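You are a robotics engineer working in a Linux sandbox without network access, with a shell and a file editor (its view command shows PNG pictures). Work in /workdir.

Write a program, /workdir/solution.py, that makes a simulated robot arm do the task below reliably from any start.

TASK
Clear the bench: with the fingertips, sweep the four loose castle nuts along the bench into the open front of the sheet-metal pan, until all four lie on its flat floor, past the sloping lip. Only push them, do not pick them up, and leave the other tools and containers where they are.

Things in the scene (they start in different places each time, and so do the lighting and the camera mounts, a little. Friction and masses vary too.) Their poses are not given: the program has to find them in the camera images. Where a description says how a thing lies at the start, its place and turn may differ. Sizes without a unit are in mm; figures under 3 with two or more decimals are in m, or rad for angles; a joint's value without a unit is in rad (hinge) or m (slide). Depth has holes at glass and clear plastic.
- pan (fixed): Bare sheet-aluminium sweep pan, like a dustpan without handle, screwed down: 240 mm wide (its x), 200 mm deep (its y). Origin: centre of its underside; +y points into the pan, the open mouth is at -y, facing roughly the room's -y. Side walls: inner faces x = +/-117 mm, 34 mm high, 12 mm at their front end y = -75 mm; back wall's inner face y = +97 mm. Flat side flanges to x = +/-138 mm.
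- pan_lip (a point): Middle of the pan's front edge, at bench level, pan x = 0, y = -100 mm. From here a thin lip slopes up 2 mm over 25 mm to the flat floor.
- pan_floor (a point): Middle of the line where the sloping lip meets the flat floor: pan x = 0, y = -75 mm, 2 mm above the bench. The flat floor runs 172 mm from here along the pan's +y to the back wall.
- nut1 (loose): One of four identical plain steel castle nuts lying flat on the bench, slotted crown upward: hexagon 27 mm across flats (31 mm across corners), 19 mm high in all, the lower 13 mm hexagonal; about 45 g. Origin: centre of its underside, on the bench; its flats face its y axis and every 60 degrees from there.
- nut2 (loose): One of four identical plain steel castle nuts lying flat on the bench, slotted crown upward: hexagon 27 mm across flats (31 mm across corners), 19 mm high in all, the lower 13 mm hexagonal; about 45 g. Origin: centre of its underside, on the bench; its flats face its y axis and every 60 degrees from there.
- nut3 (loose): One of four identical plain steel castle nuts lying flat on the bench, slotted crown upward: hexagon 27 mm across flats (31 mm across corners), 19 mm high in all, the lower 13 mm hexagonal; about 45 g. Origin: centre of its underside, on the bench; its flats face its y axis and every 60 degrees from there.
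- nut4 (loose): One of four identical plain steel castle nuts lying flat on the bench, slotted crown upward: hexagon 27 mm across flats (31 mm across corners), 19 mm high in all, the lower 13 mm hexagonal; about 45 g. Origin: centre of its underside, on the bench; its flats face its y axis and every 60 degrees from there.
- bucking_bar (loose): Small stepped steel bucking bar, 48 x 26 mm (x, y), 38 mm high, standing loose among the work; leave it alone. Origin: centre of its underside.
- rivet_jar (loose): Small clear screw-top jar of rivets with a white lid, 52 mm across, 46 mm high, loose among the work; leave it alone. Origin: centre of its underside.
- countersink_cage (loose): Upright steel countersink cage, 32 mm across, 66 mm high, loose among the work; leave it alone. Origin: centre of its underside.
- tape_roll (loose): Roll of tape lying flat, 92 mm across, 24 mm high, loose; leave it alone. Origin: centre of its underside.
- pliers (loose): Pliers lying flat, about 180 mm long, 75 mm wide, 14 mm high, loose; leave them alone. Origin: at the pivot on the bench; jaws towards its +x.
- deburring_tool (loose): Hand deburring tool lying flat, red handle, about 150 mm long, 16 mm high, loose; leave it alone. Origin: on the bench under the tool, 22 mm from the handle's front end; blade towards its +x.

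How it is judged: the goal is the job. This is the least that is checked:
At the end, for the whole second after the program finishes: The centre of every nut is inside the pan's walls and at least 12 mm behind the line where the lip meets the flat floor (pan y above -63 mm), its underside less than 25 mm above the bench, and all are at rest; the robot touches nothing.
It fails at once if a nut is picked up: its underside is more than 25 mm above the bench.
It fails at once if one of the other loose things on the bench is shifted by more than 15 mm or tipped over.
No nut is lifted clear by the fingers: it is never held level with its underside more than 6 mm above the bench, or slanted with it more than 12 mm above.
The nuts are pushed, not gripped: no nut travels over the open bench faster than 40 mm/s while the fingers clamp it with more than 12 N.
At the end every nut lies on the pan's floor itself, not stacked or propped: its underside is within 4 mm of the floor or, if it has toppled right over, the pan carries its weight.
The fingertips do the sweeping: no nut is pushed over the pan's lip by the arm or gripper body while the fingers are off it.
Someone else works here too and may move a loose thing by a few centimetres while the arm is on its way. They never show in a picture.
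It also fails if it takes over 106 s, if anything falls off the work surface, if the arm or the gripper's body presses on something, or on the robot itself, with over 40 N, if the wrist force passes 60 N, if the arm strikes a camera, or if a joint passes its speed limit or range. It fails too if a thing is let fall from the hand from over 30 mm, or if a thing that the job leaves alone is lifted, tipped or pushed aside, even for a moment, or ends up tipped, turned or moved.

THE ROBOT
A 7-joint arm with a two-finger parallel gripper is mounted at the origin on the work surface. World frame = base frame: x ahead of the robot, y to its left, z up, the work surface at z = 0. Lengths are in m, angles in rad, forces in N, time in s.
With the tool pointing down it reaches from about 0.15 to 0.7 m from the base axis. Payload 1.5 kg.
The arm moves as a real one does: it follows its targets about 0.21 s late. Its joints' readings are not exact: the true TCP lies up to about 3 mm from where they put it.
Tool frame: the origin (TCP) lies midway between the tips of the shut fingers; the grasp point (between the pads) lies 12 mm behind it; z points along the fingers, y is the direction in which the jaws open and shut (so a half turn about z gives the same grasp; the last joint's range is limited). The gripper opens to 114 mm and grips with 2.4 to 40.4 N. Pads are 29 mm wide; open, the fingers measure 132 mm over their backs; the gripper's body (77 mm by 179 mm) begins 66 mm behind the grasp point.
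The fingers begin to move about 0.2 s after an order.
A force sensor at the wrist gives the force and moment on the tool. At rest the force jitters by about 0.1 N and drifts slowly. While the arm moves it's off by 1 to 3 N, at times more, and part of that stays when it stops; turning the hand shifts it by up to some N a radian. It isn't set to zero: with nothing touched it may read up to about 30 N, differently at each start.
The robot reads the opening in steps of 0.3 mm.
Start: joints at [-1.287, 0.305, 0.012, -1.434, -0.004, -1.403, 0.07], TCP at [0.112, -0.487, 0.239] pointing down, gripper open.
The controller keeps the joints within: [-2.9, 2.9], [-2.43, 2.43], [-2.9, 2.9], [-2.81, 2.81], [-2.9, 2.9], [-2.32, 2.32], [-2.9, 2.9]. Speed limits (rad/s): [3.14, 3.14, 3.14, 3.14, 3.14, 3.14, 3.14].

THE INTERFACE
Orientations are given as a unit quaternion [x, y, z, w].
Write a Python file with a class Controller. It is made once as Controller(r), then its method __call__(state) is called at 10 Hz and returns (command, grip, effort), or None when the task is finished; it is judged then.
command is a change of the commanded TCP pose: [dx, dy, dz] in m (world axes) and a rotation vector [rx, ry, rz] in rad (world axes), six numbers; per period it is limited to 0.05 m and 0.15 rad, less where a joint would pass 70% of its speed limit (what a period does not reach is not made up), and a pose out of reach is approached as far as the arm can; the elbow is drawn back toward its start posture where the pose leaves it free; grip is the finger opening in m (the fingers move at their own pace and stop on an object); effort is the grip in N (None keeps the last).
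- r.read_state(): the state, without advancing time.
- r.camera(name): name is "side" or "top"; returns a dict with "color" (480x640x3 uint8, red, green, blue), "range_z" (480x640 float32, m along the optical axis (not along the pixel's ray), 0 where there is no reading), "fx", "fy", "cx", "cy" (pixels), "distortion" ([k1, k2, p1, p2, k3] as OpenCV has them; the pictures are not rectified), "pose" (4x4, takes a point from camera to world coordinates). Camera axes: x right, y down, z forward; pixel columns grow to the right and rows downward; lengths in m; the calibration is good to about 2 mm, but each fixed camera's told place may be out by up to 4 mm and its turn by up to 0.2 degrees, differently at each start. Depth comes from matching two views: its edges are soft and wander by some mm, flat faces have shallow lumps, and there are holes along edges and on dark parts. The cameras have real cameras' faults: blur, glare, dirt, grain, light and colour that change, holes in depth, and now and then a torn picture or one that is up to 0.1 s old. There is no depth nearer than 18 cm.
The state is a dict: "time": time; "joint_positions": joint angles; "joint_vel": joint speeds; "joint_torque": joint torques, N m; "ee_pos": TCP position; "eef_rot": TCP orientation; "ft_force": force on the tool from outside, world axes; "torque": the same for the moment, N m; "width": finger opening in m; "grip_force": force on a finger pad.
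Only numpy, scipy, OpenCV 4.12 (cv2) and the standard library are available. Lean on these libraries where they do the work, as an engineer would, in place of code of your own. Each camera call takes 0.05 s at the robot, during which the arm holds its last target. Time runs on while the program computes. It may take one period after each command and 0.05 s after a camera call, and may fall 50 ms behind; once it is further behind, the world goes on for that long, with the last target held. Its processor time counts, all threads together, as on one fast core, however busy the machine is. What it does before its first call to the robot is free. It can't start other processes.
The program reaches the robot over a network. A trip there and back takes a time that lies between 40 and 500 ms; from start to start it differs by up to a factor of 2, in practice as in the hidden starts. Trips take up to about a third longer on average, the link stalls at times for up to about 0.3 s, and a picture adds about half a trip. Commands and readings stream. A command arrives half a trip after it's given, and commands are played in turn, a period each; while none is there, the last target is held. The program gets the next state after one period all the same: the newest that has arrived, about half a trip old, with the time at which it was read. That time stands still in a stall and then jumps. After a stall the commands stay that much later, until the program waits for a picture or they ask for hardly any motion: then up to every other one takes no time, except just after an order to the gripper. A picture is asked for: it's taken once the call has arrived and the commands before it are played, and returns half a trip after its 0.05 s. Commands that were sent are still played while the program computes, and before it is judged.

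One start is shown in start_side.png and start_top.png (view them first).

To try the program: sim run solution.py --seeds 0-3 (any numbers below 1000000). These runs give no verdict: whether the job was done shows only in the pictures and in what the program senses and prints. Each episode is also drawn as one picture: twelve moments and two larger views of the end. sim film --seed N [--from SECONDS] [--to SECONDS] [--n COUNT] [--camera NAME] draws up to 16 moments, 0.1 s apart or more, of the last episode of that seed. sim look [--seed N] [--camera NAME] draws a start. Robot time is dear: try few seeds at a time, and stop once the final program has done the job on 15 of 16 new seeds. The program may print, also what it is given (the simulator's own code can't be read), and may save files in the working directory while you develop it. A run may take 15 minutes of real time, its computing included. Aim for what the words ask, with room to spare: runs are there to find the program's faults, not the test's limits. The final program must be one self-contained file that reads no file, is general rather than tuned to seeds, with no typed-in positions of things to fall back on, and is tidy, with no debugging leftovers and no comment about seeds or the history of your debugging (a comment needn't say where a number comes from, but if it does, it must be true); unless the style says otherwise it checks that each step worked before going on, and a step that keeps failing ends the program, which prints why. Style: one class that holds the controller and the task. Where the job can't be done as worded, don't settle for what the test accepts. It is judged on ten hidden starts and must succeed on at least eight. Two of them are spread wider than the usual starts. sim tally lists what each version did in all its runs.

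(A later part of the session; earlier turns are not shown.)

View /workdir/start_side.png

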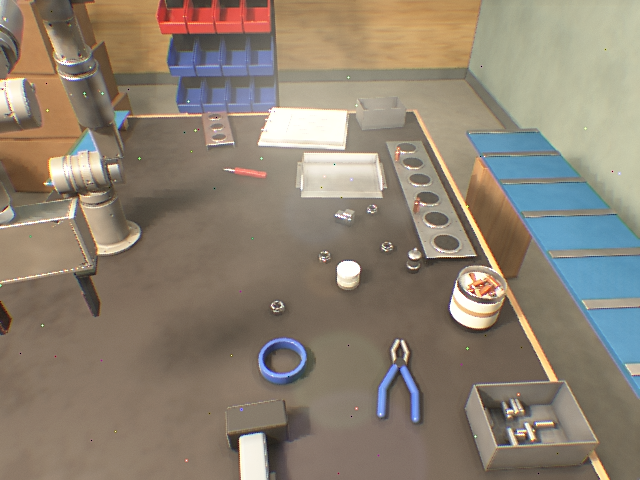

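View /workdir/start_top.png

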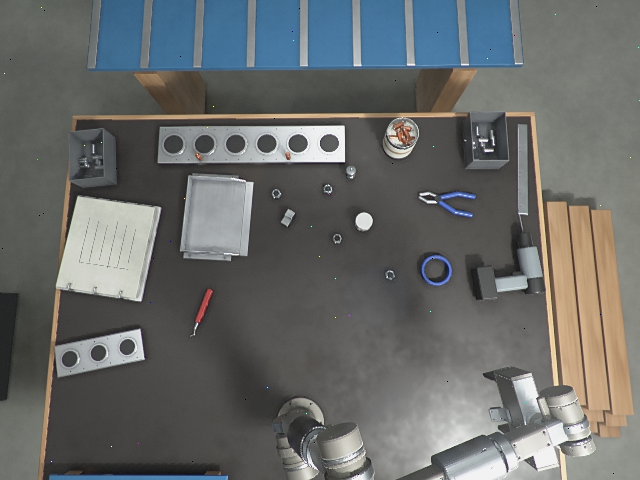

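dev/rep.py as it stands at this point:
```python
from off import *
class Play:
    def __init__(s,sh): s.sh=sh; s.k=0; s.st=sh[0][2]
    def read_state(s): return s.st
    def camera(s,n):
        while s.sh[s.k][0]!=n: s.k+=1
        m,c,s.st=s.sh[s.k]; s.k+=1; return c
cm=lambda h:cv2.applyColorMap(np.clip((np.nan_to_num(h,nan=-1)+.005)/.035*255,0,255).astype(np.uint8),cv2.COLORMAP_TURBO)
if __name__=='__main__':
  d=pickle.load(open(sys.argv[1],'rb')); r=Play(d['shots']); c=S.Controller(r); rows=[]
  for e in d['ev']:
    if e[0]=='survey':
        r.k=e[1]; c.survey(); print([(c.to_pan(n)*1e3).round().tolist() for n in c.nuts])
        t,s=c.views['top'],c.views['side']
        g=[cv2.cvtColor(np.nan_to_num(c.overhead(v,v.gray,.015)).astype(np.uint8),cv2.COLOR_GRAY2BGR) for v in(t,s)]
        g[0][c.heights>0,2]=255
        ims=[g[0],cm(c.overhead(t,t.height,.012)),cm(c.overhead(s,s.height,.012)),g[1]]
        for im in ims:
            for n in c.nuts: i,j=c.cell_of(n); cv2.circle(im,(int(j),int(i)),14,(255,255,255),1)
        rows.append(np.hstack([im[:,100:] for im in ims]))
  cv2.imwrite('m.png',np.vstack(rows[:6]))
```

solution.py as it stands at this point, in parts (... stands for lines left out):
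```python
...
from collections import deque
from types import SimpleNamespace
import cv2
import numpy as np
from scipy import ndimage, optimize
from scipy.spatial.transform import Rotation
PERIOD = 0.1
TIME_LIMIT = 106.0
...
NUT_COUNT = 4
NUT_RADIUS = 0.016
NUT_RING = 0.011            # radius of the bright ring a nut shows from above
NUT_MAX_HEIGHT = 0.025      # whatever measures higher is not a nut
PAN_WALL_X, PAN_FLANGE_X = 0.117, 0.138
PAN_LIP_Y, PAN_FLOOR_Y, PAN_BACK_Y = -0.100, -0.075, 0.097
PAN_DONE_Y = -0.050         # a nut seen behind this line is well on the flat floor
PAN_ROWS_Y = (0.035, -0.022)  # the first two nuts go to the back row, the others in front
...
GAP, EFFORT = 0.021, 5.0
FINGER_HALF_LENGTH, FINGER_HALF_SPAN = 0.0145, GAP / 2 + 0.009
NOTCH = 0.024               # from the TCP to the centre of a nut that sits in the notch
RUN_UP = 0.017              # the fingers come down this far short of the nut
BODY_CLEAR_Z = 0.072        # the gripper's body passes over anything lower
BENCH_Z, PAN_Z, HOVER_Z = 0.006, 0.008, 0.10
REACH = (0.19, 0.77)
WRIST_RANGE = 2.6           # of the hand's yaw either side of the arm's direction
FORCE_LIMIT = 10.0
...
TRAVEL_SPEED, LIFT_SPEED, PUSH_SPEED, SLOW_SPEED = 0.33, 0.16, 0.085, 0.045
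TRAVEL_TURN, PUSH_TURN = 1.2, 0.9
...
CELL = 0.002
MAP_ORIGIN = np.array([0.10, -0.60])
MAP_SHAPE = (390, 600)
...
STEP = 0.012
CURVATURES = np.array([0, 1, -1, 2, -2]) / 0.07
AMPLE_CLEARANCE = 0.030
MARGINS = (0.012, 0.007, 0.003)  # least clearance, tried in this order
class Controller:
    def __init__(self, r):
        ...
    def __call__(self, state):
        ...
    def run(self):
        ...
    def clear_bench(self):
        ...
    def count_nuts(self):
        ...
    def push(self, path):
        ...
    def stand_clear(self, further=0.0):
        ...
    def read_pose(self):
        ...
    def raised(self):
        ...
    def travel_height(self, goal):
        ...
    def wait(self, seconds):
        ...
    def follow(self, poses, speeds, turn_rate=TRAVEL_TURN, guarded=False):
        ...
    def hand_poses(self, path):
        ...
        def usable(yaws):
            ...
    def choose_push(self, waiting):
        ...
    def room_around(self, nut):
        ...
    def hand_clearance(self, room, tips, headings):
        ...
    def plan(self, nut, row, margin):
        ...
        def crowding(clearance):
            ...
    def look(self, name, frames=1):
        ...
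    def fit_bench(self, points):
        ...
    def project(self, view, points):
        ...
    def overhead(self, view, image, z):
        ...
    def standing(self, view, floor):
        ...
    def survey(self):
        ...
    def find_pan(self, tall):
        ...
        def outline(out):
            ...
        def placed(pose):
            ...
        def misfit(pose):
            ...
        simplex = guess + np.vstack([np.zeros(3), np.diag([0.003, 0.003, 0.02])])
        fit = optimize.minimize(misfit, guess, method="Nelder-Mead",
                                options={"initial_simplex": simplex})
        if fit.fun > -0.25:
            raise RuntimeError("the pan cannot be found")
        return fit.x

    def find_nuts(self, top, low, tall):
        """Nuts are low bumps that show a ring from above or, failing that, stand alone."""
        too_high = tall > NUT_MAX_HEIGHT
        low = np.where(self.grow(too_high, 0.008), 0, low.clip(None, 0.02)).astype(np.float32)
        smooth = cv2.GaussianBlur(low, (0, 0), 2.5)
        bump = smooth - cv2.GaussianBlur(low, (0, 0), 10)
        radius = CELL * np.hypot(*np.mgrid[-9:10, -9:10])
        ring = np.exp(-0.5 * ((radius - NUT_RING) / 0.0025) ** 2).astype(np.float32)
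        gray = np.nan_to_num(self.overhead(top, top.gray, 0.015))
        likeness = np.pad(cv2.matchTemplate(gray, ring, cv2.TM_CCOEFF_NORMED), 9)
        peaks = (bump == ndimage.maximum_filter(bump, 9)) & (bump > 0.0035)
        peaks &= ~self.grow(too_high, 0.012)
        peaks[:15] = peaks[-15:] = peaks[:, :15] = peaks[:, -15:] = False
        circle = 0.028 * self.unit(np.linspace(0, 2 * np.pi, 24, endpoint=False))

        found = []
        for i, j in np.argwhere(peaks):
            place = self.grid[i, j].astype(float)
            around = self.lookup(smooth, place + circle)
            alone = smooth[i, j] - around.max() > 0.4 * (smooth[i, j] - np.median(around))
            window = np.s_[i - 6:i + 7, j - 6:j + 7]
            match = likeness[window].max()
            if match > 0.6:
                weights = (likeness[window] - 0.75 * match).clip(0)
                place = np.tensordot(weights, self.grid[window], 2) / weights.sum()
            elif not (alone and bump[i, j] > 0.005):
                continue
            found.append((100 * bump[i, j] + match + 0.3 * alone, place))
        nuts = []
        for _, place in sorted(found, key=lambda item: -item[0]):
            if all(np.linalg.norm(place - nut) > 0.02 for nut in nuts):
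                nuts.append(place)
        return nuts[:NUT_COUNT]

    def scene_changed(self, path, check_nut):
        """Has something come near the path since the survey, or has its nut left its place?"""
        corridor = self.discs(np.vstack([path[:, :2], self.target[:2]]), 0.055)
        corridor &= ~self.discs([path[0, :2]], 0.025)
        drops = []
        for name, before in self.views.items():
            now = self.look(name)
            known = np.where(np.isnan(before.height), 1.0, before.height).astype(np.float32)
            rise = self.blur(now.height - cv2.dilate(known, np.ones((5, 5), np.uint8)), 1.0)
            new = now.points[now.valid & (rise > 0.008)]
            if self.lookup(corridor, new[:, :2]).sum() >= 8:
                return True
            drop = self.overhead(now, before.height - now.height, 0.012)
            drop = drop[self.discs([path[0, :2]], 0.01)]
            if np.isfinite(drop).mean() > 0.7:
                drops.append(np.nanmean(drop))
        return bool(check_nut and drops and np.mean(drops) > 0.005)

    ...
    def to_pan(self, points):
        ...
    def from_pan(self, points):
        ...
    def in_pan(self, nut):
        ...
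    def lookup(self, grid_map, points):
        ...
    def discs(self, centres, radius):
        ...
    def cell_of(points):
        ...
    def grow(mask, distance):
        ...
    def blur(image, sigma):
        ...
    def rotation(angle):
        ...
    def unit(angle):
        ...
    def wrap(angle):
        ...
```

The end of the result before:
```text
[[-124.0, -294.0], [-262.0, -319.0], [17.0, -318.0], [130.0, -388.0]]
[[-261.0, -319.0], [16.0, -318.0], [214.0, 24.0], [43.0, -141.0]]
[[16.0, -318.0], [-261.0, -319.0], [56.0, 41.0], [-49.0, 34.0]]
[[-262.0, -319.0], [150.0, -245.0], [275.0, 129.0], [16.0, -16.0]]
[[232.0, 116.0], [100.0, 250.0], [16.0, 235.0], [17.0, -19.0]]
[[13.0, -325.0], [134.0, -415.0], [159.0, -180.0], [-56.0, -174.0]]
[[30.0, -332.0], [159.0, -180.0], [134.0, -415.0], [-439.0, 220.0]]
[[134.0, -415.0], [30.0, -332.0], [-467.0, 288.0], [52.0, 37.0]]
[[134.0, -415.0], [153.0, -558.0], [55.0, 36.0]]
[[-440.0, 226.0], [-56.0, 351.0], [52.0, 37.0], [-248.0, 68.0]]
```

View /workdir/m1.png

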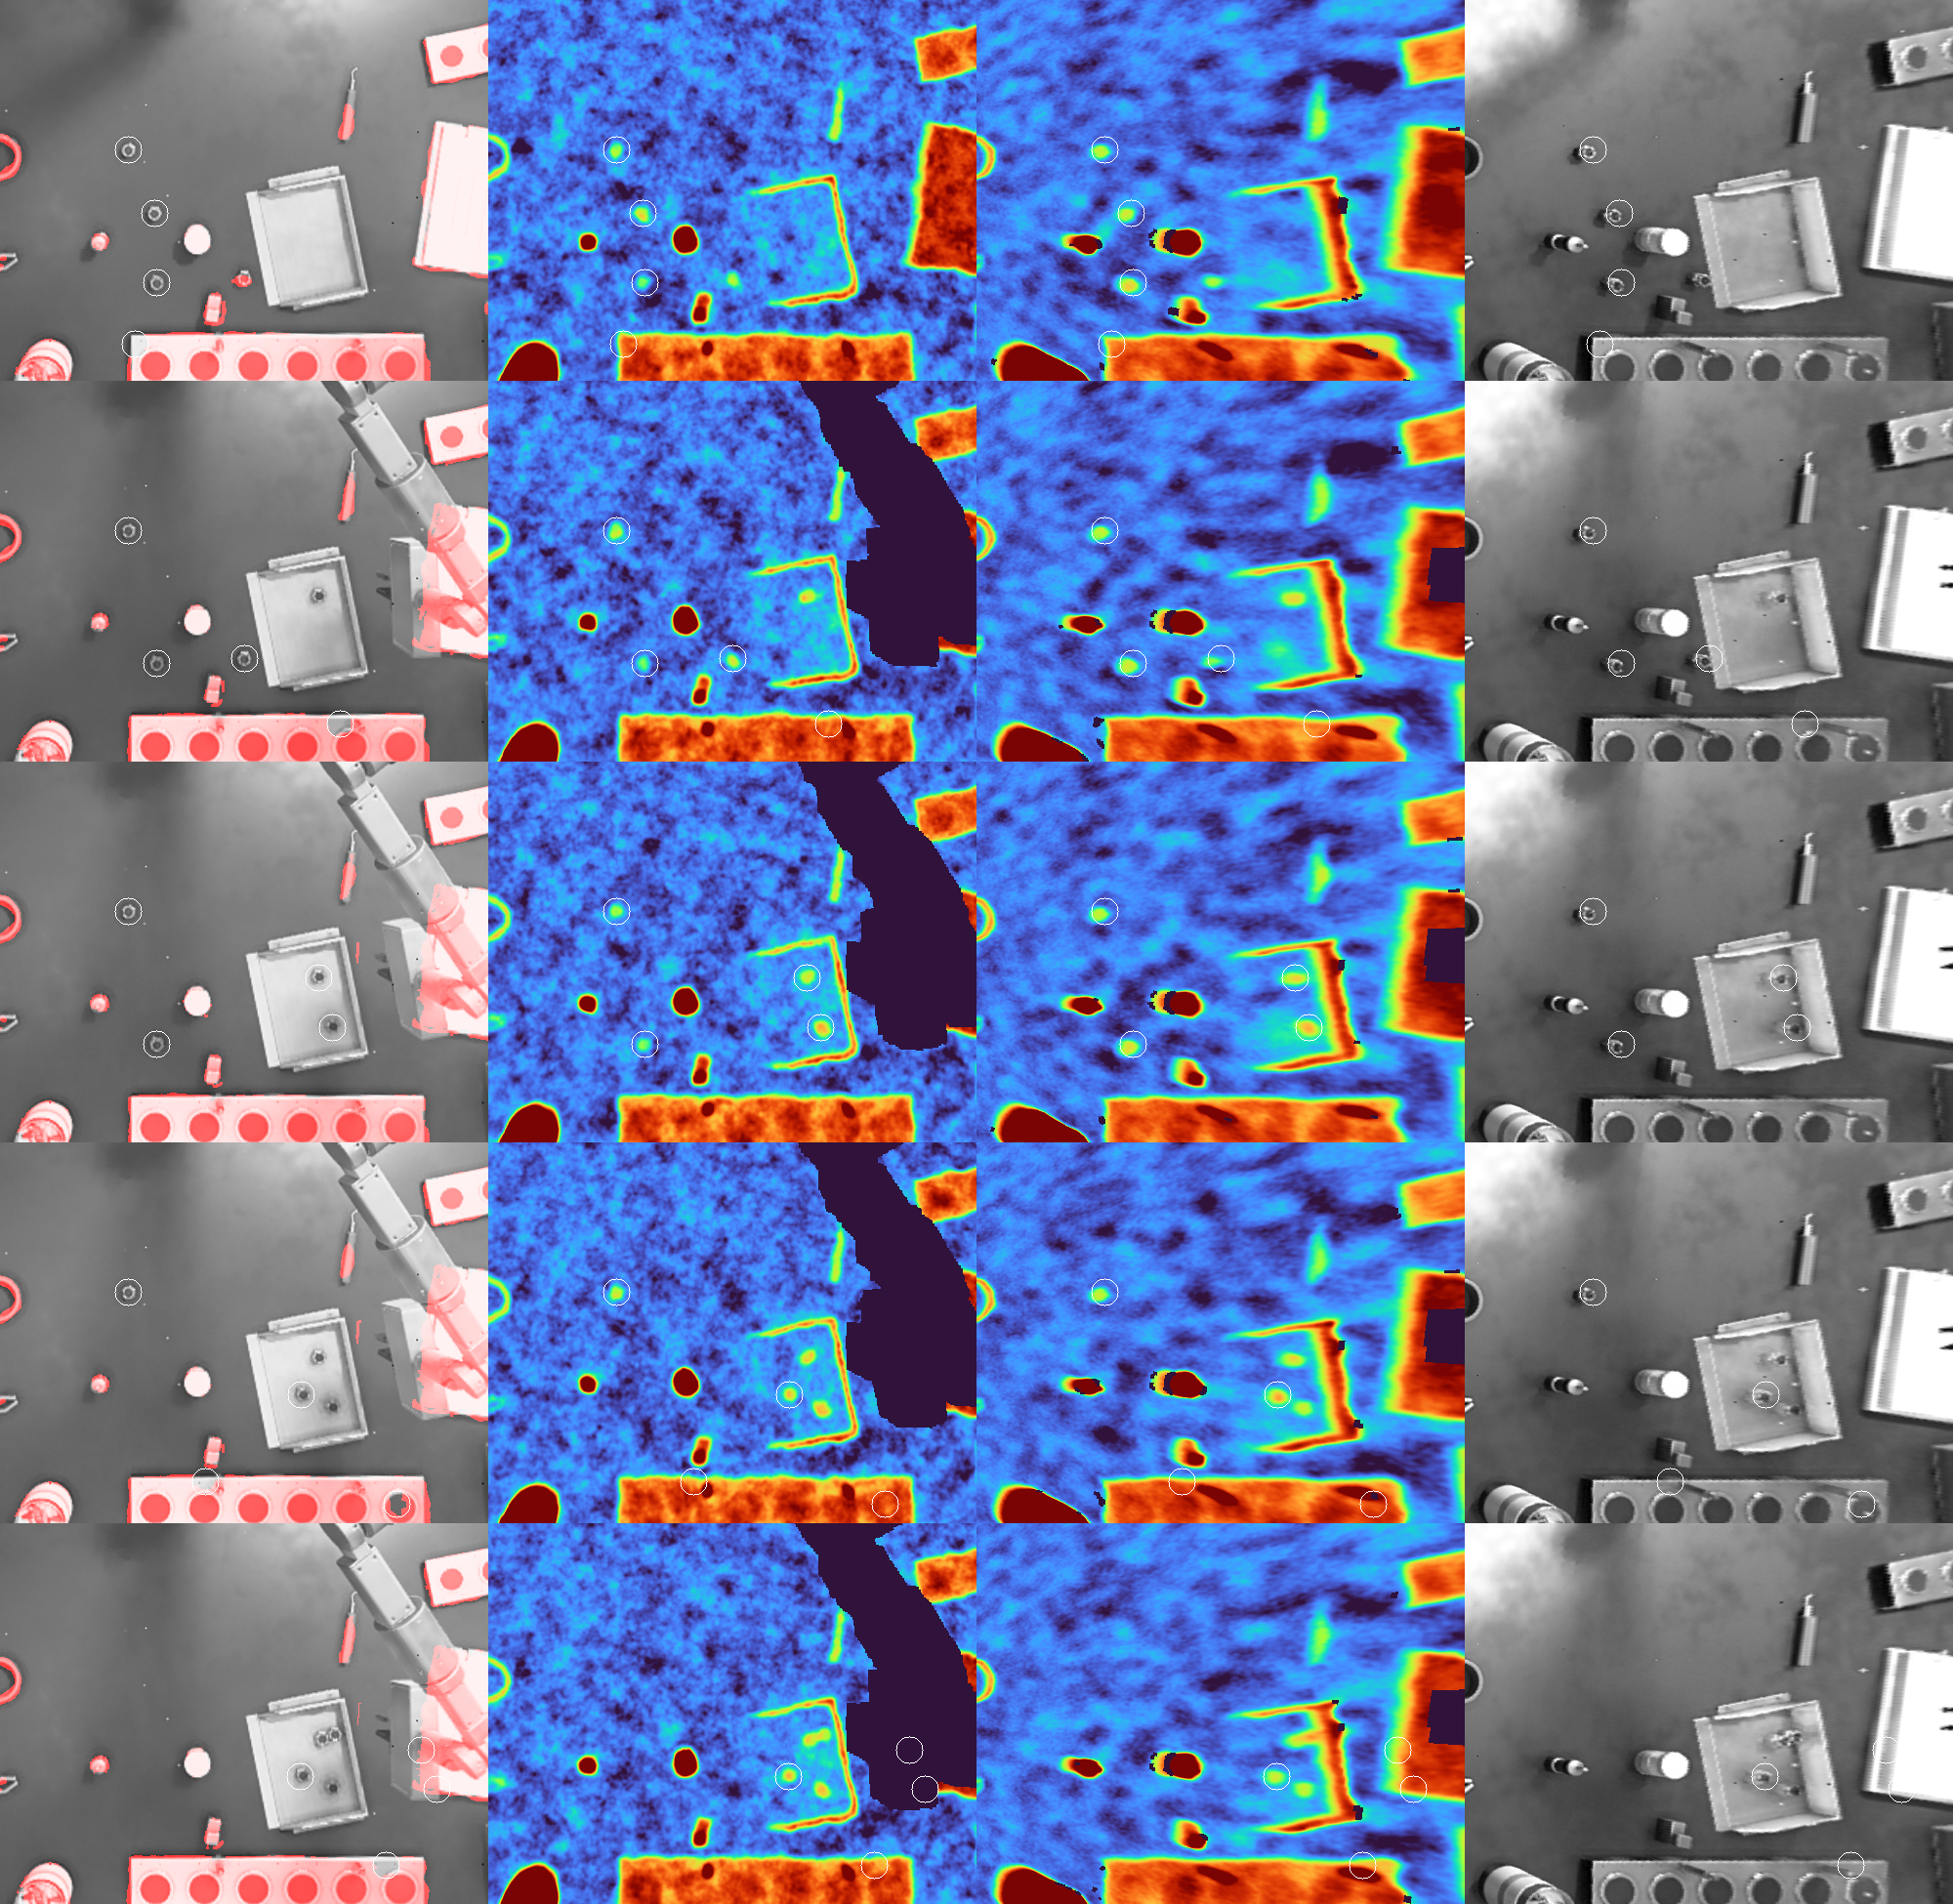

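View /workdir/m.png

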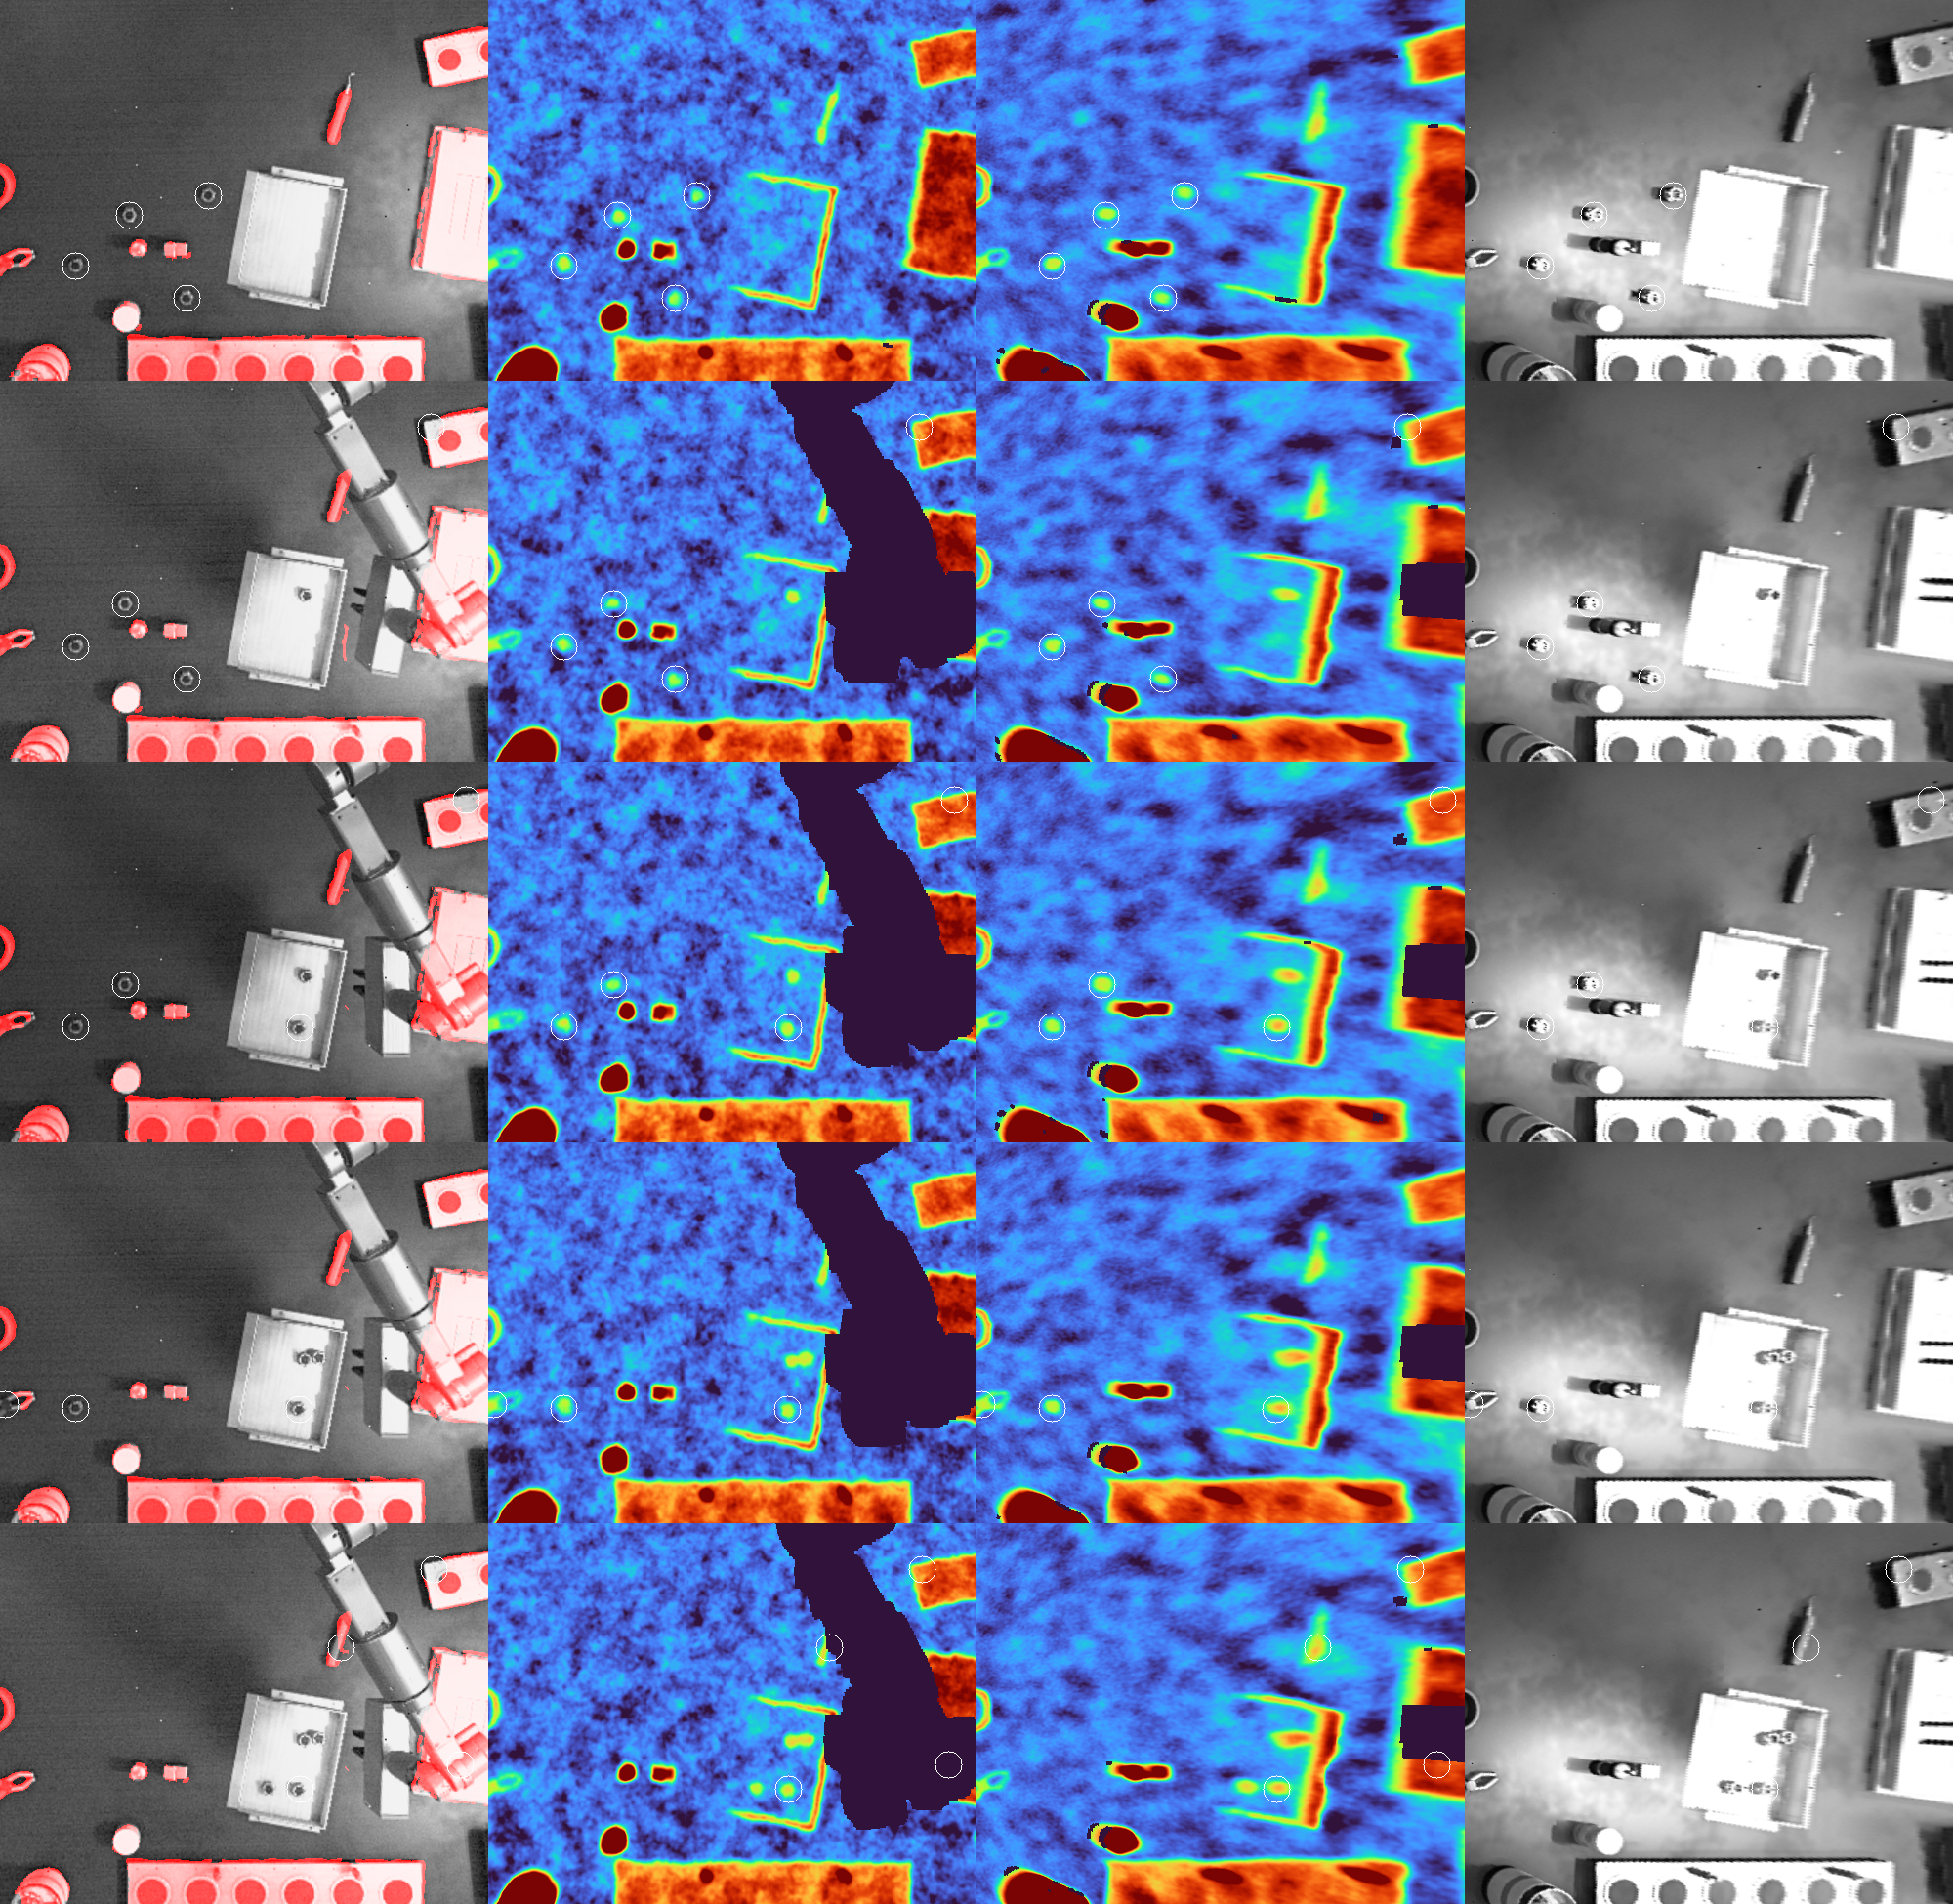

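```bash
cd /workdir; python3 - <<'E'
s=open('solution.py').read()
a=s.index("    def find_nuts("); b=s.index("    def scene_changed(")
s=s[:a]+'''    def find_nuts(self, top, low, tall):
        """The nuts on the bench and in the pan, the surest first."""
        x, y = np.moveaxis(self.to_pan(self.grid), -1, 0)
        floor = (np.abs(x) < PAN_WALL_X - 0.016) & (y > PAN_FLOOR_Y) & (y < PAN_BACK_Y - 0.02)
        beside_tall = self.grow(tall > NUT_MAX_HEIGHT, 0.008)
        smooth = cv2.GaussianBlur(low, (0, 0), 2.5)
        bump = smooth - self.blur(np.where(beside_tall, 0, low.clip(None, 0.008)), 12)
        bump[beside_tall | (smooth > 0.02)] = 0
        radius = CELL * np.hypot(*np.mgrid[-9:10, -9:10])
        ring = np.exp(-0.5 * ((radius - NUT_RING) / 0.0025) ** 2).astype(np.float32)
        gray = np.nan_to_num(self.overhead(top, top.gray, 0.015))
        likeness = np.pad(cv2.matchTemplate(gray, ring, cv2.TM_CCOEFF_NORMED), 9)
        self.dbg=(smooth,bump,likeness,floor,gray)
        return []

'''+s[b:]
open('dev/sol_dbg.py','w').write(s)
E
cat > dev/feat.py <<'E'
from rep import *
import glob, sol_dbg as D
from scipy import ndimage as ni
def surveys():
    for f in sorted(glob.glob('data/s?.pk')):
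        c=D.Controller(Fake(pickle.load(open(f,'rb')))); c.survey(); yield f,c
    for f in sorted(glob.glob('data/r_*.pk')):
        d=pickle.load(open(f,'rb')); r=Play(d['shots']); c=D.Controller(r)
        for e in d['ev']:
            if e[0]=='survey': r.k=e[1]; c.survey(); yield f,c
crops=[]
for f,c in surveys():
    sm,bump,lk,floor,gray=c.dbg
    pk=np.argwhere((lk==ni.maximum_filter(lk,9))&(lk>.3)&(bump>.003)&~floor)
    circ=0.028*c.unit(np.linspace(0,6.28,24))
    o=sorted([(round(float(lk[i,j]),2),round(float(bump[i,j]*1e3)),round(float(1e3*(sm[i,j]-c.lookup(sm,c.grid[i,j]+circ).max())))) for i,j in pk],reverse=True)
    b=np.where(floor,bump,0); pp=[]
    for k in range(5):
        i,j=np.unravel_index(b.argmax(),b.shape); pp.append((round(float(b[i,j]*1e3),1),round(float(lk[i-3:i+4,j-3:j+4].max()),2))); 
        if b[i,j]>.006: crops.append(cv2.resize(gray[i-15:i+15,j-15:j+15],(150,150),interpolation=2).clip(0,255))
        b[c.discs([c.grid[i,j]],.024)]=0
    print(f[5:],o[:7],'\n       PAN',pp)
crops+=[crops[0]*0]*10; cv2.imwrite('m.png',np.vstack([np.hstack(crops[k:k+10]) for k in range(0,len(crops)-10,10)]))
E
python3 dev/feat.py
cat > dev/trk.py <<'E'
import pickle,sys,numpy as np
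from scipy.spatial import cKDTree
for f in sys.argv[1:]:
    d=pickle.load(open(f,'rb')); T=np.array([l[1] for l in d['log']]); P=np.array([l[0]['ee_pos'] for l in d['log']]); t=np.array([l[0]['time'] for l in d['log']])
    Q=np.array([l[0]['joint_positions'] for l in d['log']])
    dense=np.linspace(T[:-1,:3],T[1:,:3],30,axis=1); low=np.flatnonzero(P[:,2]<.012); out=[]
    for seg in np.split(low,np.flatnonzero(np.diff(low)>3)+1):
        D=dense[max(seg[0]-8,0):seg[-1]].reshape(-1,3); e,k=cKDTree(D[:,:2]).query(P[seg,:2])
        out.append('%.0f-%.0fs xy%.1f z%.1f..%.1f'%(t[seg[0]],t[seg[-1]],e.max()*1e3,P[seg,2].min()*1e3,np.percentile(P[seg,2],85)*1e3))
    print(f,out,'j7 max',np.abs(Q[:,6]).max().round(2),'j4',Q[:,3].max().round(2))
E
python3 dev/trk.py data/r_*
```

View /workdir/m.png

```text
s1.pk [(0.89, 11, 8), (0.84, 10, 7), (0.83, 9, 5), (0.8, 5, 1), (0.5, 6, -7), (0.48, 15, -3), (0.45, 14, -10)] 
       PAN [(4.3, 0.14), (3.1, 0.29), (2.9, 0.3), (2.5, 0.22), (2.3, 0.31)]
s2.pk [(0.87, 11, 11), (0.86, 10, 10), (0.83, 12, 12), (0.81, 11, 11), (0.46, 11, -8), (0.46, 7, -12), (0.45, 8, -12)] 
       PAN [(3.1, 0.3), (2.6, 0.3), (2.5, 0.25), (2.2, 0.23), (2.1, 0.23)]
s3.pk [(0.87, 12, 12), (0.86, 10, 8), (0.81, 11, 11), (0.79, 10, 10), (0.48, 14, -5), (0.46, 14, -9), (0.45, 14, -4)] 
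       PAN [(2.3, 0.27), (2.3, 0.22), (2.1, 0.21), (2.1, 0.2), (1.8, 0.21)]
s4.pk [(0.84, 8, 8), (0.82, 11, 11), (0.79, 10, 9), (0.69, 12, 13), (0.46, 15, -3), (0.43, 8, -4), (0.41, 15, -3)] 
       PAN [(2.9, 0.13), (2.7, 0.19), (2.2, 0.45), (2.2, 0.15), (2.1, 0.11)]
s5.pk [(0.87, 9, 9), (0.86, 11, 9), (0.83, 11, 12), (0.8, 11, 12), (0.46, 15, -6), (0.42, 8, -4), (0.42, 4, -1)] 
       PAN [(3.3, 0.1), (1.9, 0.26), (1.6, 0.17), (1.6, 0.33), (1.5, 0.33)]
s6.pk [(0.87, 11, 11), (0.86, 10, 9), (0.84, 12, 12), (0.84, 10, 10), (0.47, 13, -8), (0.47, 8, -5), (0.45, 6, -14)] 
       PAN [(2.7, 0.27), (2.1, 0.22), (1.9, 0.06), (1.8, 0.21), (1.8, 0.11)]
s7.pk [(0.87, 10, 10), (0.86, 10, 10), (0.84, 11, 11), (0.83, 10, 10), (0.5, 8, -43), (0.47, 13, -8), (0.45, 13, -9)] 
       PAN [(2.9, 0.22), (2.6, 0.2), (2.5, 0.1), (2.5, 0.14), (2.4, 0.18)]
s8.pk [(0.92, 11, 11), (0.88, 10, 11), (0.86, 13, 13), (0.85, 9, 10), (0.47, 13, -10), (0.44, 15, -5), (0.43, 13, -4)] 
       PAN [(3.1, 0.36), (2.5, 0.49), (2.4, 0.34), (2.1, 0.17), (2.0, 0.24)]
r_31417.pk [(0.89, 11, 8), (0.84, 10, 8), (0.83, 9, 7), (0.8, 5, 2), (0.51, 5, -8), (0.48, 10, -7), (0.44, 16, -5)] 
       PAN [(3.7, 0.13), (2.6, 0.42), (2.4, 0.26), (2.2, 0.22), (2.2, 0.18)]
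r_31417.pk [(0.84, 9, 7), (0.82, 10, 8), (0.79, 5, 3), (0.5, 6, -7), (0.48, 15, -4), (0.44, 4, -11), (0.42, 14, -7)] 
       PAN [(11.5, -0.03), (5.2, 0.29), (3.5, 0.1), (3.4, 0.29), (2.7, 0.06)]
r_31417.pk [(0.84, 10, 8), (0.82, 8, 5), (0.5, 6, -6), (0.48, 14, -7), (0.44, 15, -6), (0.41, 14, -6), (0.4, 16, -10)] 
       PAN [(13.2, -0.14), (10.8, -0.01), (4.5, 0.35), (2.9, 0.16), (2.7, 0.29)]
r_31417.pk [(0.82, 9, 7), (0.5, 7, -7), (0.47, 14, -10), (0.43, 15, -4), (0.4, 16, -10), (0.39, 16, -5), (0.37, 16, -5)] 
       PAN [(12.8, -0.09), (11.3, -0.01), (10.0, -0.1), (3.1, 0.29), (2.9, 0.17)]
r_31417.pk [(0.5, 5, -9), (0.47, 14, -7), (0.45, 3, -10), (0.44, 16, -8), (0.42, 14, -8), (0.4, 17, -7), (0.4, 12, -12)] 
       PAN [(12.3, 0.39), (11.4, -0.11), (11.3, 0.23), (9.4, -0.13), (4.4, 0.15)]
r_32385.pk [(0.88, 9, 8), (0.87, 11, 10), (0.84, 10, 11), (0.78, 11, 11), (0.47, 10, -8), (0.46, 13, -9), (0.46, 9, -3)] 
       PAN [(3.1, 0.31), (3.0, 0.28), (2.6, 0.08), (2.1, 0.16), (1.8, 0.3)]
r_32385.pk [(0.88, 10, 9), (0.84, 10, 10), (0.78, 11, 10), (0.48, 11, -7), (0.45, 15, -8), (0.45, 9, -3), (0.43, 5, -8)] 
       PAN [(10.3, 0.06), (2.5, 0.36), (2.4, 0.31), (1.9, 0.24), (1.9, 0.02)]
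r_32385.pk [(0.88, 10, 10), (0.78, 10, 11), (0.48, 7, -9), (0.47, 12, -6), (0.46, 11, -9), (0.46, 10, -3), (0.45, 15, -5)] 
       PAN [(11.3, -0.03), (10.6, -0.0), (2.7, -0.02), (1.8, 0.24), (1.8, 0.16)]
r_32385.pk [(0.79, 11, 11), (0.48, 10, -10), (0.46, 14, -7), (0.44, 9, -5), (0.43, 11, -9), (0.43, 8, -9), (0.41, 14, -10)] 
       PAN [(11.9, 0.19), (11.0, 0.0), (10.2, 0.14), (2.4, -0.01), (2.2, 0.16)]
r_32385.pk [(0.46, 11, -7), (0.45, 15, -6), (0.44, 9, -5), (0.42, 12, -9), (0.42, 4, -1), (0.41, 6, -9), (0.38, 12, -15)] 
       PAN [(13.3, 0.2), (11.8, 0.02), (11.6, 0.16), (10.9, -0.02), (4.3, -0.0)]
data/r_31417.pk ['7-13s xy3.0 z3.3..8.0', '20-25s xy1.8 z4.4..8.0', '32-38s xy4.1 z2.0..8.9', '46-53s xy2.3 z5.2..8.0'] j7 max 2.26 j4 -0.92
data/r_32385.pk ['7-12s xy1.3 z5.6..8.0', '20-25s xy4.9 z1.1..8.1', '34-40s xy1.6 z2.5..8.0', '49-56s xy1.9 z3.0..8.2'] j7 max 2.36 j4 -0.7
[ WARN:0@3.323] global loadsave.cpp:1063 imwrite_ Unsupported depth image for selected encoder is fallbacked to CV_8U.
```

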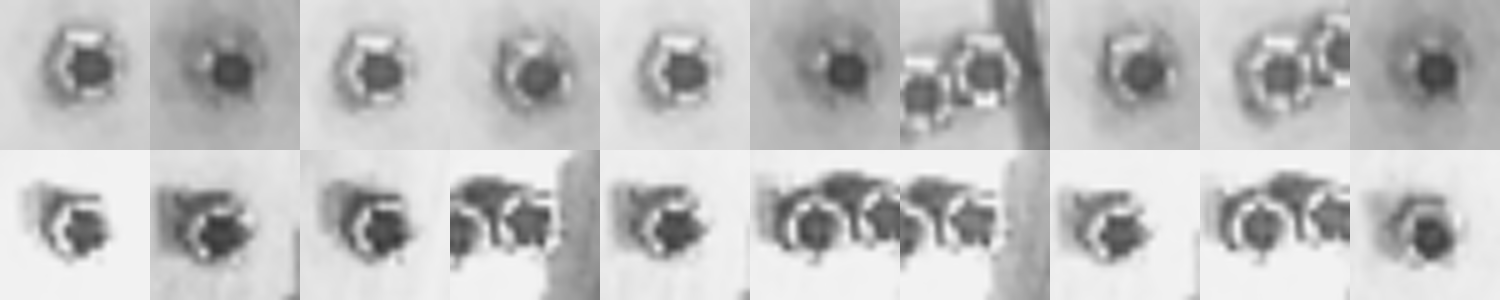

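```bash
cd /workdir; cat > dev/plt.py <<'E'
import pickle,sys,numpy as np
d=pickle.load(open(sys.argv[1],'rb')); a,b=map(float,sys.argv[2:4])
for st,T in d['log']:
    if a<st['time']<b: print('%.2f'%st['time'],(T[:3]*1e3).round(1),'%.2f'%T[3],(st['ee_pos']*1e3).round(1),st['joint_positions'].round(3),st['ft_force'].round(1))
E
python3 dev/plt.py data/r_32385.pk 16 26
```

```text
16.01 [736.  -50.5 100. ] -0.88 [671.9  58.2 112.5] [ 0.042  0.762  0.193 -1.038 -0.136 -1.354  1.344] [ -0.2  -5.7 -20.3]
16.11 [736.  -50.5 100. ] -0.88 [689.2  30.6 109.4] [-0.003  0.802  0.211 -0.97  -0.154 -1.382  1.238] [ -1.5  -4.6 -20.5]
16.21 [736.  -50.5 100. ] -0.88 [705.    3.2 106.4] [-0.045  0.845  0.228 -0.896 -0.172 -1.415  1.14 ] [  0.3  -4.8 -20.9]
16.30 [736.  -50.5 100. ] -0.88 [716.6 -21.3 104. ] [-0.074  0.883  0.237 -0.831 -0.188 -1.445  1.063] [  0.6  -4.5 -19.5]
16.40 [735.9 -51.2  95.9] -0.88 [725.9 -38.7 101.9] [-0.096  0.915  0.247 -0.773 -0.201 -1.471  1.   ] [  0.6  -5.5 -20.1]
17.51 [736.  -50.8  86.3] -0.88 [735.9 -51.6 100. ] [-0.108  0.954  0.249 -0.701 -0.202 -1.503  0.931] [ -0.3  -4.5 -20.3]
17.57 [736.  -50.5  71.5] -0.88 [735.9 -51.5 100. ] [-0.108  0.954  0.249 -0.701 -0.202 -1.503  0.931] [ -0.3  -4.5 -20.3]
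17.66 [736.  -50.5  55.5] -0.88 [735.9 -51.2 100. ] [-0.107  0.954  0.248 -0.701 -0.202 -1.503  0.931] [ -0.5  -4.6 -20.3]
17.78 [736.  -50.5  40.6] -0.88 [736.  -50.7 100. ] [-0.107  0.954  0.248 -0.701 -0.202 -1.503  0.931] [ -0.5  -4.5 -20.2]
17.91 [736.  -50.5  29.5] -0.88 [736.9 -50.5  99.4] [-0.106  0.954  0.246 -0.701 -0.2   -1.499  0.931] [ -0.6  -4.7 -19.6]
18.02 [736.  -50.5  22.2] -0.88 [737.8 -50.4  94.8] [-0.105  0.956  0.242 -0.711 -0.198 -1.485  0.931] [ -0.9  -5.4 -19. ]
18.08 [736.  -50.5  17.7] -0.88 [737.4 -50.1  88.4] [-0.104  0.959  0.238 -0.723 -0.195 -1.472  0.931] [ -0.4  -4.5 -19.5]
18.21 [736.  -50.5  13.2] -0.88 [736.9 -49.4  71.9] [-0.103  0.967  0.23  -0.751 -0.19  -1.437  0.931] [  0.3  -5.  -20.3]
18.28 [736.  -50.5   9.3] -0.88 [736.6 -49.2  60.9] [-0.102  0.973  0.225 -0.769 -0.188 -1.414  0.932] [ -0.   -4.3 -19.9]
18.40 [736.  -50.5   6.9] -0.88 [736.4 -49.1  44.7] [-0.101  0.984  0.217 -0.792 -0.184 -1.38   0.932] [ -0.3  -4.8 -20.5]
18.52 [736.  -50.5   6. ] -0.88 [736.1 -49.2  32. ] [-0.1    0.993  0.211 -0.809 -0.181 -1.354  0.932] [  0.2  -3.7 -21.3]
18.58 [736.  -50.5   6. ] -0.88 [736.1 -49.2  27. ] [-0.1    0.997  0.208 -0.816 -0.179 -1.343  0.932] [ -0.3  -4.2 -20.4]
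18.72 [735.  -49.3   6. ] -0.88 [736.2 -49.3  19.5] [-0.099  1.002  0.203 -0.825 -0.176 -1.327  0.932] [ -0.1  -4.4 -20.1]
19.82 [733.1 -47.    6. ] -0.88 [736.1 -49.4   6. ] [-0.094  1.015  0.188 -0.838 -0.165 -1.301  0.928] [ -0.4  -4.6 -20.1]
19.90 [730.2 -43.6   6. ] -0.88 [736.1 -49.4   6. ] [-0.094  1.015  0.188 -0.838 -0.165 -1.301  0.928] [ -0.4  -4.5 -20.1]
20.02 [727.4 -40.1   6. ] -0.88 [736.1 -49.3   6. ] [-0.094  1.015  0.188 -0.838 -0.165 -1.301  0.928] [ -0.3  -4.5 -20. ]
20.12 [724.5 -36.6   6. ] -0.88 [736.1 -49.3   6. ] [-0.093  1.015  0.187 -0.838 -0.165 -1.301  0.928] [ -0.2  -4.6 -20.1]
20.24 [721.6 -33.2   6. ] -0.88 [735.3 -49.1   4.9] [-0.093  1.015  0.186 -0.841 -0.164 -1.299  0.928] [ -0.2  -4.5 -20.1]
20.33 [718.7 -29.2   6. ] -0.86 [733.6 -48.6   2.7] [-0.091  1.015  0.183 -0.847 -0.162 -1.295  0.929] [ -0.1  -5.4 -19.8]
20.44 [715.9 -24.5   6. ] -0.82 [731.2 -45.7   1.1] [-0.087  1.011  0.179 -0.86  -0.158 -1.288  0.938] [  0.1  -4.4 -19.6]
20.53 [712.2 -18.9   6. ] -0.76 [729.  -42.3   1.9] [-0.083  1.003  0.176 -0.873 -0.154 -1.282  0.939] [ -0.3  -4.4 -20.7]
20.62 [707.3 -13.2   6. ] -0.72 [727.8 -39.4   3.3] [-0.078  0.996  0.173 -0.884 -0.151 -1.275  0.941] [ -0.1  -4.2 -20.2]
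20.73 [701.3  -7.6   6. ] -0.71 [725.6 -35.9   4.6] [-0.073  0.987  0.169 -0.9   -0.148 -1.267  0.943] [ -0.   -4.4 -20.3]
20.81 [695.   -2.8   6. ] -0.73 [723.5 -33.5   5.3] [-0.069  0.979  0.166 -0.913 -0.145 -1.26   0.944] [ -0.6  -4.5 -20.3]
20.94 [688.8   1.2   6. ] -0.79 [719.9 -29.3   5.8] [-0.064  0.968  0.165 -0.935 -0.143 -1.249  0.932] [ -0.4  -5.1 -20.2]
21.03 [683.    4.6   6. ] -0.87 [717.  -26.3   6. ] [-0.061  0.959  0.165 -0.952 -0.144 -1.24   0.908] [ -0.3  -4.1 -19.7]
21.12 [677.5   8.2   6. ] -0.96 [714.  -23.2   6.1] [-0.058  0.951  0.167 -0.969 -0.146 -1.232  0.881] [ -0.4  -4.8 -19.9]
21.23 [673.1  12.1   6. ] -1.02 [709.3 -17.1   6.1] [-0.053  0.938  0.17  -0.996 -0.147 -1.219  0.851] [ -1.4  -3.8 -20. ]
21.33 [669.9  16.    6. ] -1.05 [703.8 -10.    6.1] [-0.045  0.923  0.17  -1.026 -0.145 -1.203  0.839] [ -0.5  -4.1 -19.5]
21.44 [667.5  19.8   6. ] -1.06 [697.5  -2.4   6.1] [-0.032  0.908  0.161 -1.056 -0.136 -1.187  0.851] [ -0.5  -4.8 -20.2]
21.54 [664.9  23.4   6. ] -1.08 [691.5   3.2   6.1] [-0.018  0.895  0.146 -1.082 -0.122 -1.172  0.896] [ -0.5  -4.6 -20.7]
21.63 [662.   26.8   6. ] -1.13 [686.1   7.7   6.1] [-0.003  0.884  0.128 -1.104 -0.107 -1.159  0.954] [ -1.1  -4.1 -20.5]
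21.73 [659.   30.2   6. ] -1.19 [681.   11.7   6.2] [ 0.011  0.875  0.109 -1.124 -0.091 -1.147  1.018] [ -0.7  -4.7 -19.6]
21.82 [656.2  33.7   6. ] -1.25 [676.6  14.9   6.2] [ 0.024  0.867  0.094 -1.141 -0.078 -1.137  1.077] [  0.1  -5.6 -20.4]
21.93 [653.5  37.3   6. ] -1.31 [672.4  19.    6.2] [ 0.036  0.859  0.081 -1.157 -0.067 -1.128  1.129] [ -0.1  -4.8 -19.9]
22.03 [651.2  41.1   6.1] -1.38 [669.1  23.1   6.3] [ 0.046  0.853  0.073 -1.17  -0.06  -1.121  1.161] [ -0.   -5.1 -19.8]
22.13 [649.1  45.1   6.2] -1.44 [666.2  25.9   6.2] [ 0.055  0.848  0.065 -1.18  -0.053 -1.115  1.194] [ -0.4  -5.3 -19.4]
22.22 [647.2  49.1   6.4] -1.50 [663.8  28.2   6.2] [ 0.063  0.844  0.056 -1.189 -0.046 -1.11   1.228] [  0.1  -5.2 -19.9]
22.32 [645.8  54.5   6.7] -1.54 [660.7  31.    6.2] [ 0.074  0.839  0.043 -1.199 -0.036 -1.103  1.282] [ -0.1  -5.3 -19.5]
22.43 [645.1  61.4   7.1] -1.56 [657.7  33.8   6.2] [ 0.086  0.835  0.03  -1.209 -0.024 -1.098  1.343] [ -0.5  -5.3 -20. ]
22.53 [645.   69.7   7.6] -1.56 [655.   36.4   6.3] [ 0.097  0.832  0.017 -1.217 -0.014 -1.093  1.402] [ -0.2  -5.9 -20.2]
22.63 [645.   78.2   7.9] -1.56 [652.6  40.5   6.3] [ 0.11   0.829  0.004 -1.224 -0.003 -1.089  1.461] [ -0.2  -5.5 -19.7]
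22.74 [644.9  86.7   8. ] -1.56 [650.1  44.8   6.4] [ 0.124  0.827 -0.008 -1.23   0.008 -1.085  1.527] [ -0.7  -5.9 -20. ]
22.82 [644.8  95.2   8. ] -1.56 [648.7  47.9   6.5] [ 0.133  0.825 -0.016 -1.233  0.014 -1.083  1.571] [ -0.2  -5.7 -19.9]
22.93 [644.8 103.7   8. ] -1.56 [646.9  53.7   6.8] [ 0.148  0.824 -0.025 -1.237  0.022 -1.081  1.629] [ -0.7  -6.1 -20.5]
23.04 [644.7 112.2   8. ] -1.56 [645.8  60.5   7.2] [ 0.16   0.823 -0.029 -1.237  0.024 -1.081  1.67 ] [ -1.2  -5.7 -20.7]
23.12 [644.7 120.7   8. ] -1.56 [645.3  66.6   7.3] [ 0.169  0.823 -0.029 -1.237  0.024 -1.081  1.692] [ -0.9  -5.9 -19.5]
23.24 [644.6 129.2   8. ] -1.56 [643.8  74.6   7.4] [ 0.182  0.823 -0.028 -1.237  0.022 -1.084  1.715] [ -0.6  -6.2 -20.4]
23.33 [644.6 137.7   8. ] -1.56 [642.8  82.2   8.1] [ 0.192  0.823 -0.025 -1.235  0.019 -1.089  1.731] [ -0.4  -5.5 -20. ]
23.40 [644.5 146.2   8. ] -1.56 [642.8  88.3   9. ] [ 0.199  0.823 -0.021 -1.231  0.017 -1.092  1.741] [ -0.7  -5.  -20.2]
23.52 [644.5 154.7   8. ] -1.56 [644.6  99.9  11. ] [ 0.213  0.823 -0.015 -1.224  0.012 -1.093  1.76 ] [ -1.2  -5.3 -19.7]
23.63 [644.4 163.2   8. ] -1.56 [645.2 109.4  10.8] [ 0.224  0.826 -0.011 -1.218  0.008 -1.095  1.777] [ -0.6  -5.7 -19.7]
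23.74 [644.4 171.7   8. ] -1.56 [645.  118.6   9.8] [ 0.236  0.83  -0.006 -1.212  0.005 -1.097  1.793] [ -0.2  -5.3 -19.8]
23.78 [644.3 179.2   8. ] -1.56 [644.9 122.2   9.4] [ 0.24   0.832 -0.004 -1.21   0.003 -1.099  1.799] [ -0.4  -5.5 -19.3]
23.93 [644.3 183.9   8. ] -1.56 [644.7 134.9   8.4] [ 0.256  0.838  0.002 -1.201 -0.002 -1.103  1.821] [ -1.3  -6.2 -20.5]
24.01 [644.3 185.7   8. ] -1.56 [644.7 141.3   8.2] [ 0.263  0.84   0.005 -1.195 -0.004 -1.106  1.832] [ -0.7  -6.2 -20.5]
24.12 [644.3 185.7   8. ] -1.56 [644.6 150.5   8. ] [ 0.275  0.844  0.01  -1.188 -0.008 -1.11   1.848] [ -0.2  -5.4 -20.1]
24.23 [644.3 182.8   8. ] -1.56 [644.6 160.4   8. ] [ 0.287  0.849  0.014 -1.179 -0.012 -1.115  1.864] [ -0.7  -5.9 -19.6]
24.34 [644.3 178.8   8. ] -1.56 [644.5 169.5   8. ] [ 0.298  0.853  0.018 -1.17  -0.015 -1.119  1.879] [ -1.3  -5.9 -20. ]
24.43 [644.3 174.8   8. ] -1.56 [644.3 176.    8. ] [ 0.305  0.856  0.021 -1.164 -0.018 -1.122  1.889] [ -0.9  -5.7 -20. ]
24.53 [644.3 173.7   8. ] -1.56 [643.7 183.8   8. ] [ 0.315  0.859  0.025 -1.158 -0.021 -1.126  1.9  ] [ -0.8  -5.9 -19.6]
24.62 [644.3 173.7   8. ] -1.56 [643.7 187.7   7.8] [ 0.318  0.86   0.028 -1.155 -0.023 -1.126  1.904] [ -0.6  -5.3 -20.2]
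24.73 [644.3 173.7  13.3] -1.56 [644.4 187.4   7.9] [ 0.318  0.86   0.03  -1.154 -0.025 -1.126  1.907] [ -0.7  -5.5 -20.1]
24.83 [644.3 173.7  24. ] -1.56 [644.6 186.7   7.8] [ 0.315  0.86   0.032 -1.154 -0.027 -1.126  1.907] [ -0.8  -4.9 -20.2]
24.93 [644.3 173.7  40. ] -1.56 [645.7 182.9   7.4] [ 0.309  0.86   0.034 -1.155 -0.029 -1.125  1.905] [ -0.8  -5.  -20. ]
25.03 [644.3 173.7  56. ] -1.56 [645.6 178.5   5.8] [ 0.302  0.86   0.035 -1.16  -0.03  -1.122  1.901] [ -1.   -5.  -20.4]
25.06 [644.3 173.7  72. ] -1.56 [645.3 177.4   5.4] [ 0.3    0.86   0.035 -1.161 -0.03  -1.122  1.9  ] [ -1.1  -5.4 -20.4]
25.23 [642.5 175.6  87.3] -1.56 [644.8 172.    6.8] [ 0.291  0.856  0.038 -1.166 -0.032 -1.125  1.899] [ -0.4  -5.7 -20.4]
25.34 [633.  185.1  99.6] -1.56 [644.3 173.7  11.5] [ 0.292  0.848  0.041 -1.166 -0.034 -1.13   1.899] [ -0.5  -6.  -21.1]
25.44 [616.1 202.3 109.1] -1.56 [641.6 174.   18. ] [ 0.293  0.84   0.043 -1.162 -0.035 -1.147  1.899] [ -0.8  -5.6 -21.1]
25.50 [593.5 225.2 116.3] -1.56 [641.  174.3  23.5] [ 0.293  0.835  0.044 -1.157 -0.035 -1.16   1.899] [ -2.   -5.5 -20.4]
25.62 [570.8 248.1 123.6] -1.56 [643.7 175.8  40.5] [ 0.292  0.818  0.047 -1.139 -0.037 -1.186  1.899] [ -0.9  -5.  -20. ]
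25.73 [548.2 271.1 130.8] -1.56 [644.9 176.5  57.3] [ 0.291  0.803  0.051 -1.121 -0.039 -1.217  1.9  ] [ -1.   -5.4 -19.3]
25.82 [531.1 288.4 136.3] -1.56 [644.5 176.5  70. ] [ 0.291  0.79   0.053 -1.108 -0.04  -1.241  1.903] [ -0.7  -5.  -20.2]
25.93 [521.6 298.  139.4] -1.56 [640.5 176.5  86.8] [ 0.294  0.768  0.052 -1.102 -0.042 -1.27   1.913] [ -0.4  -6.9 -21.1]
```

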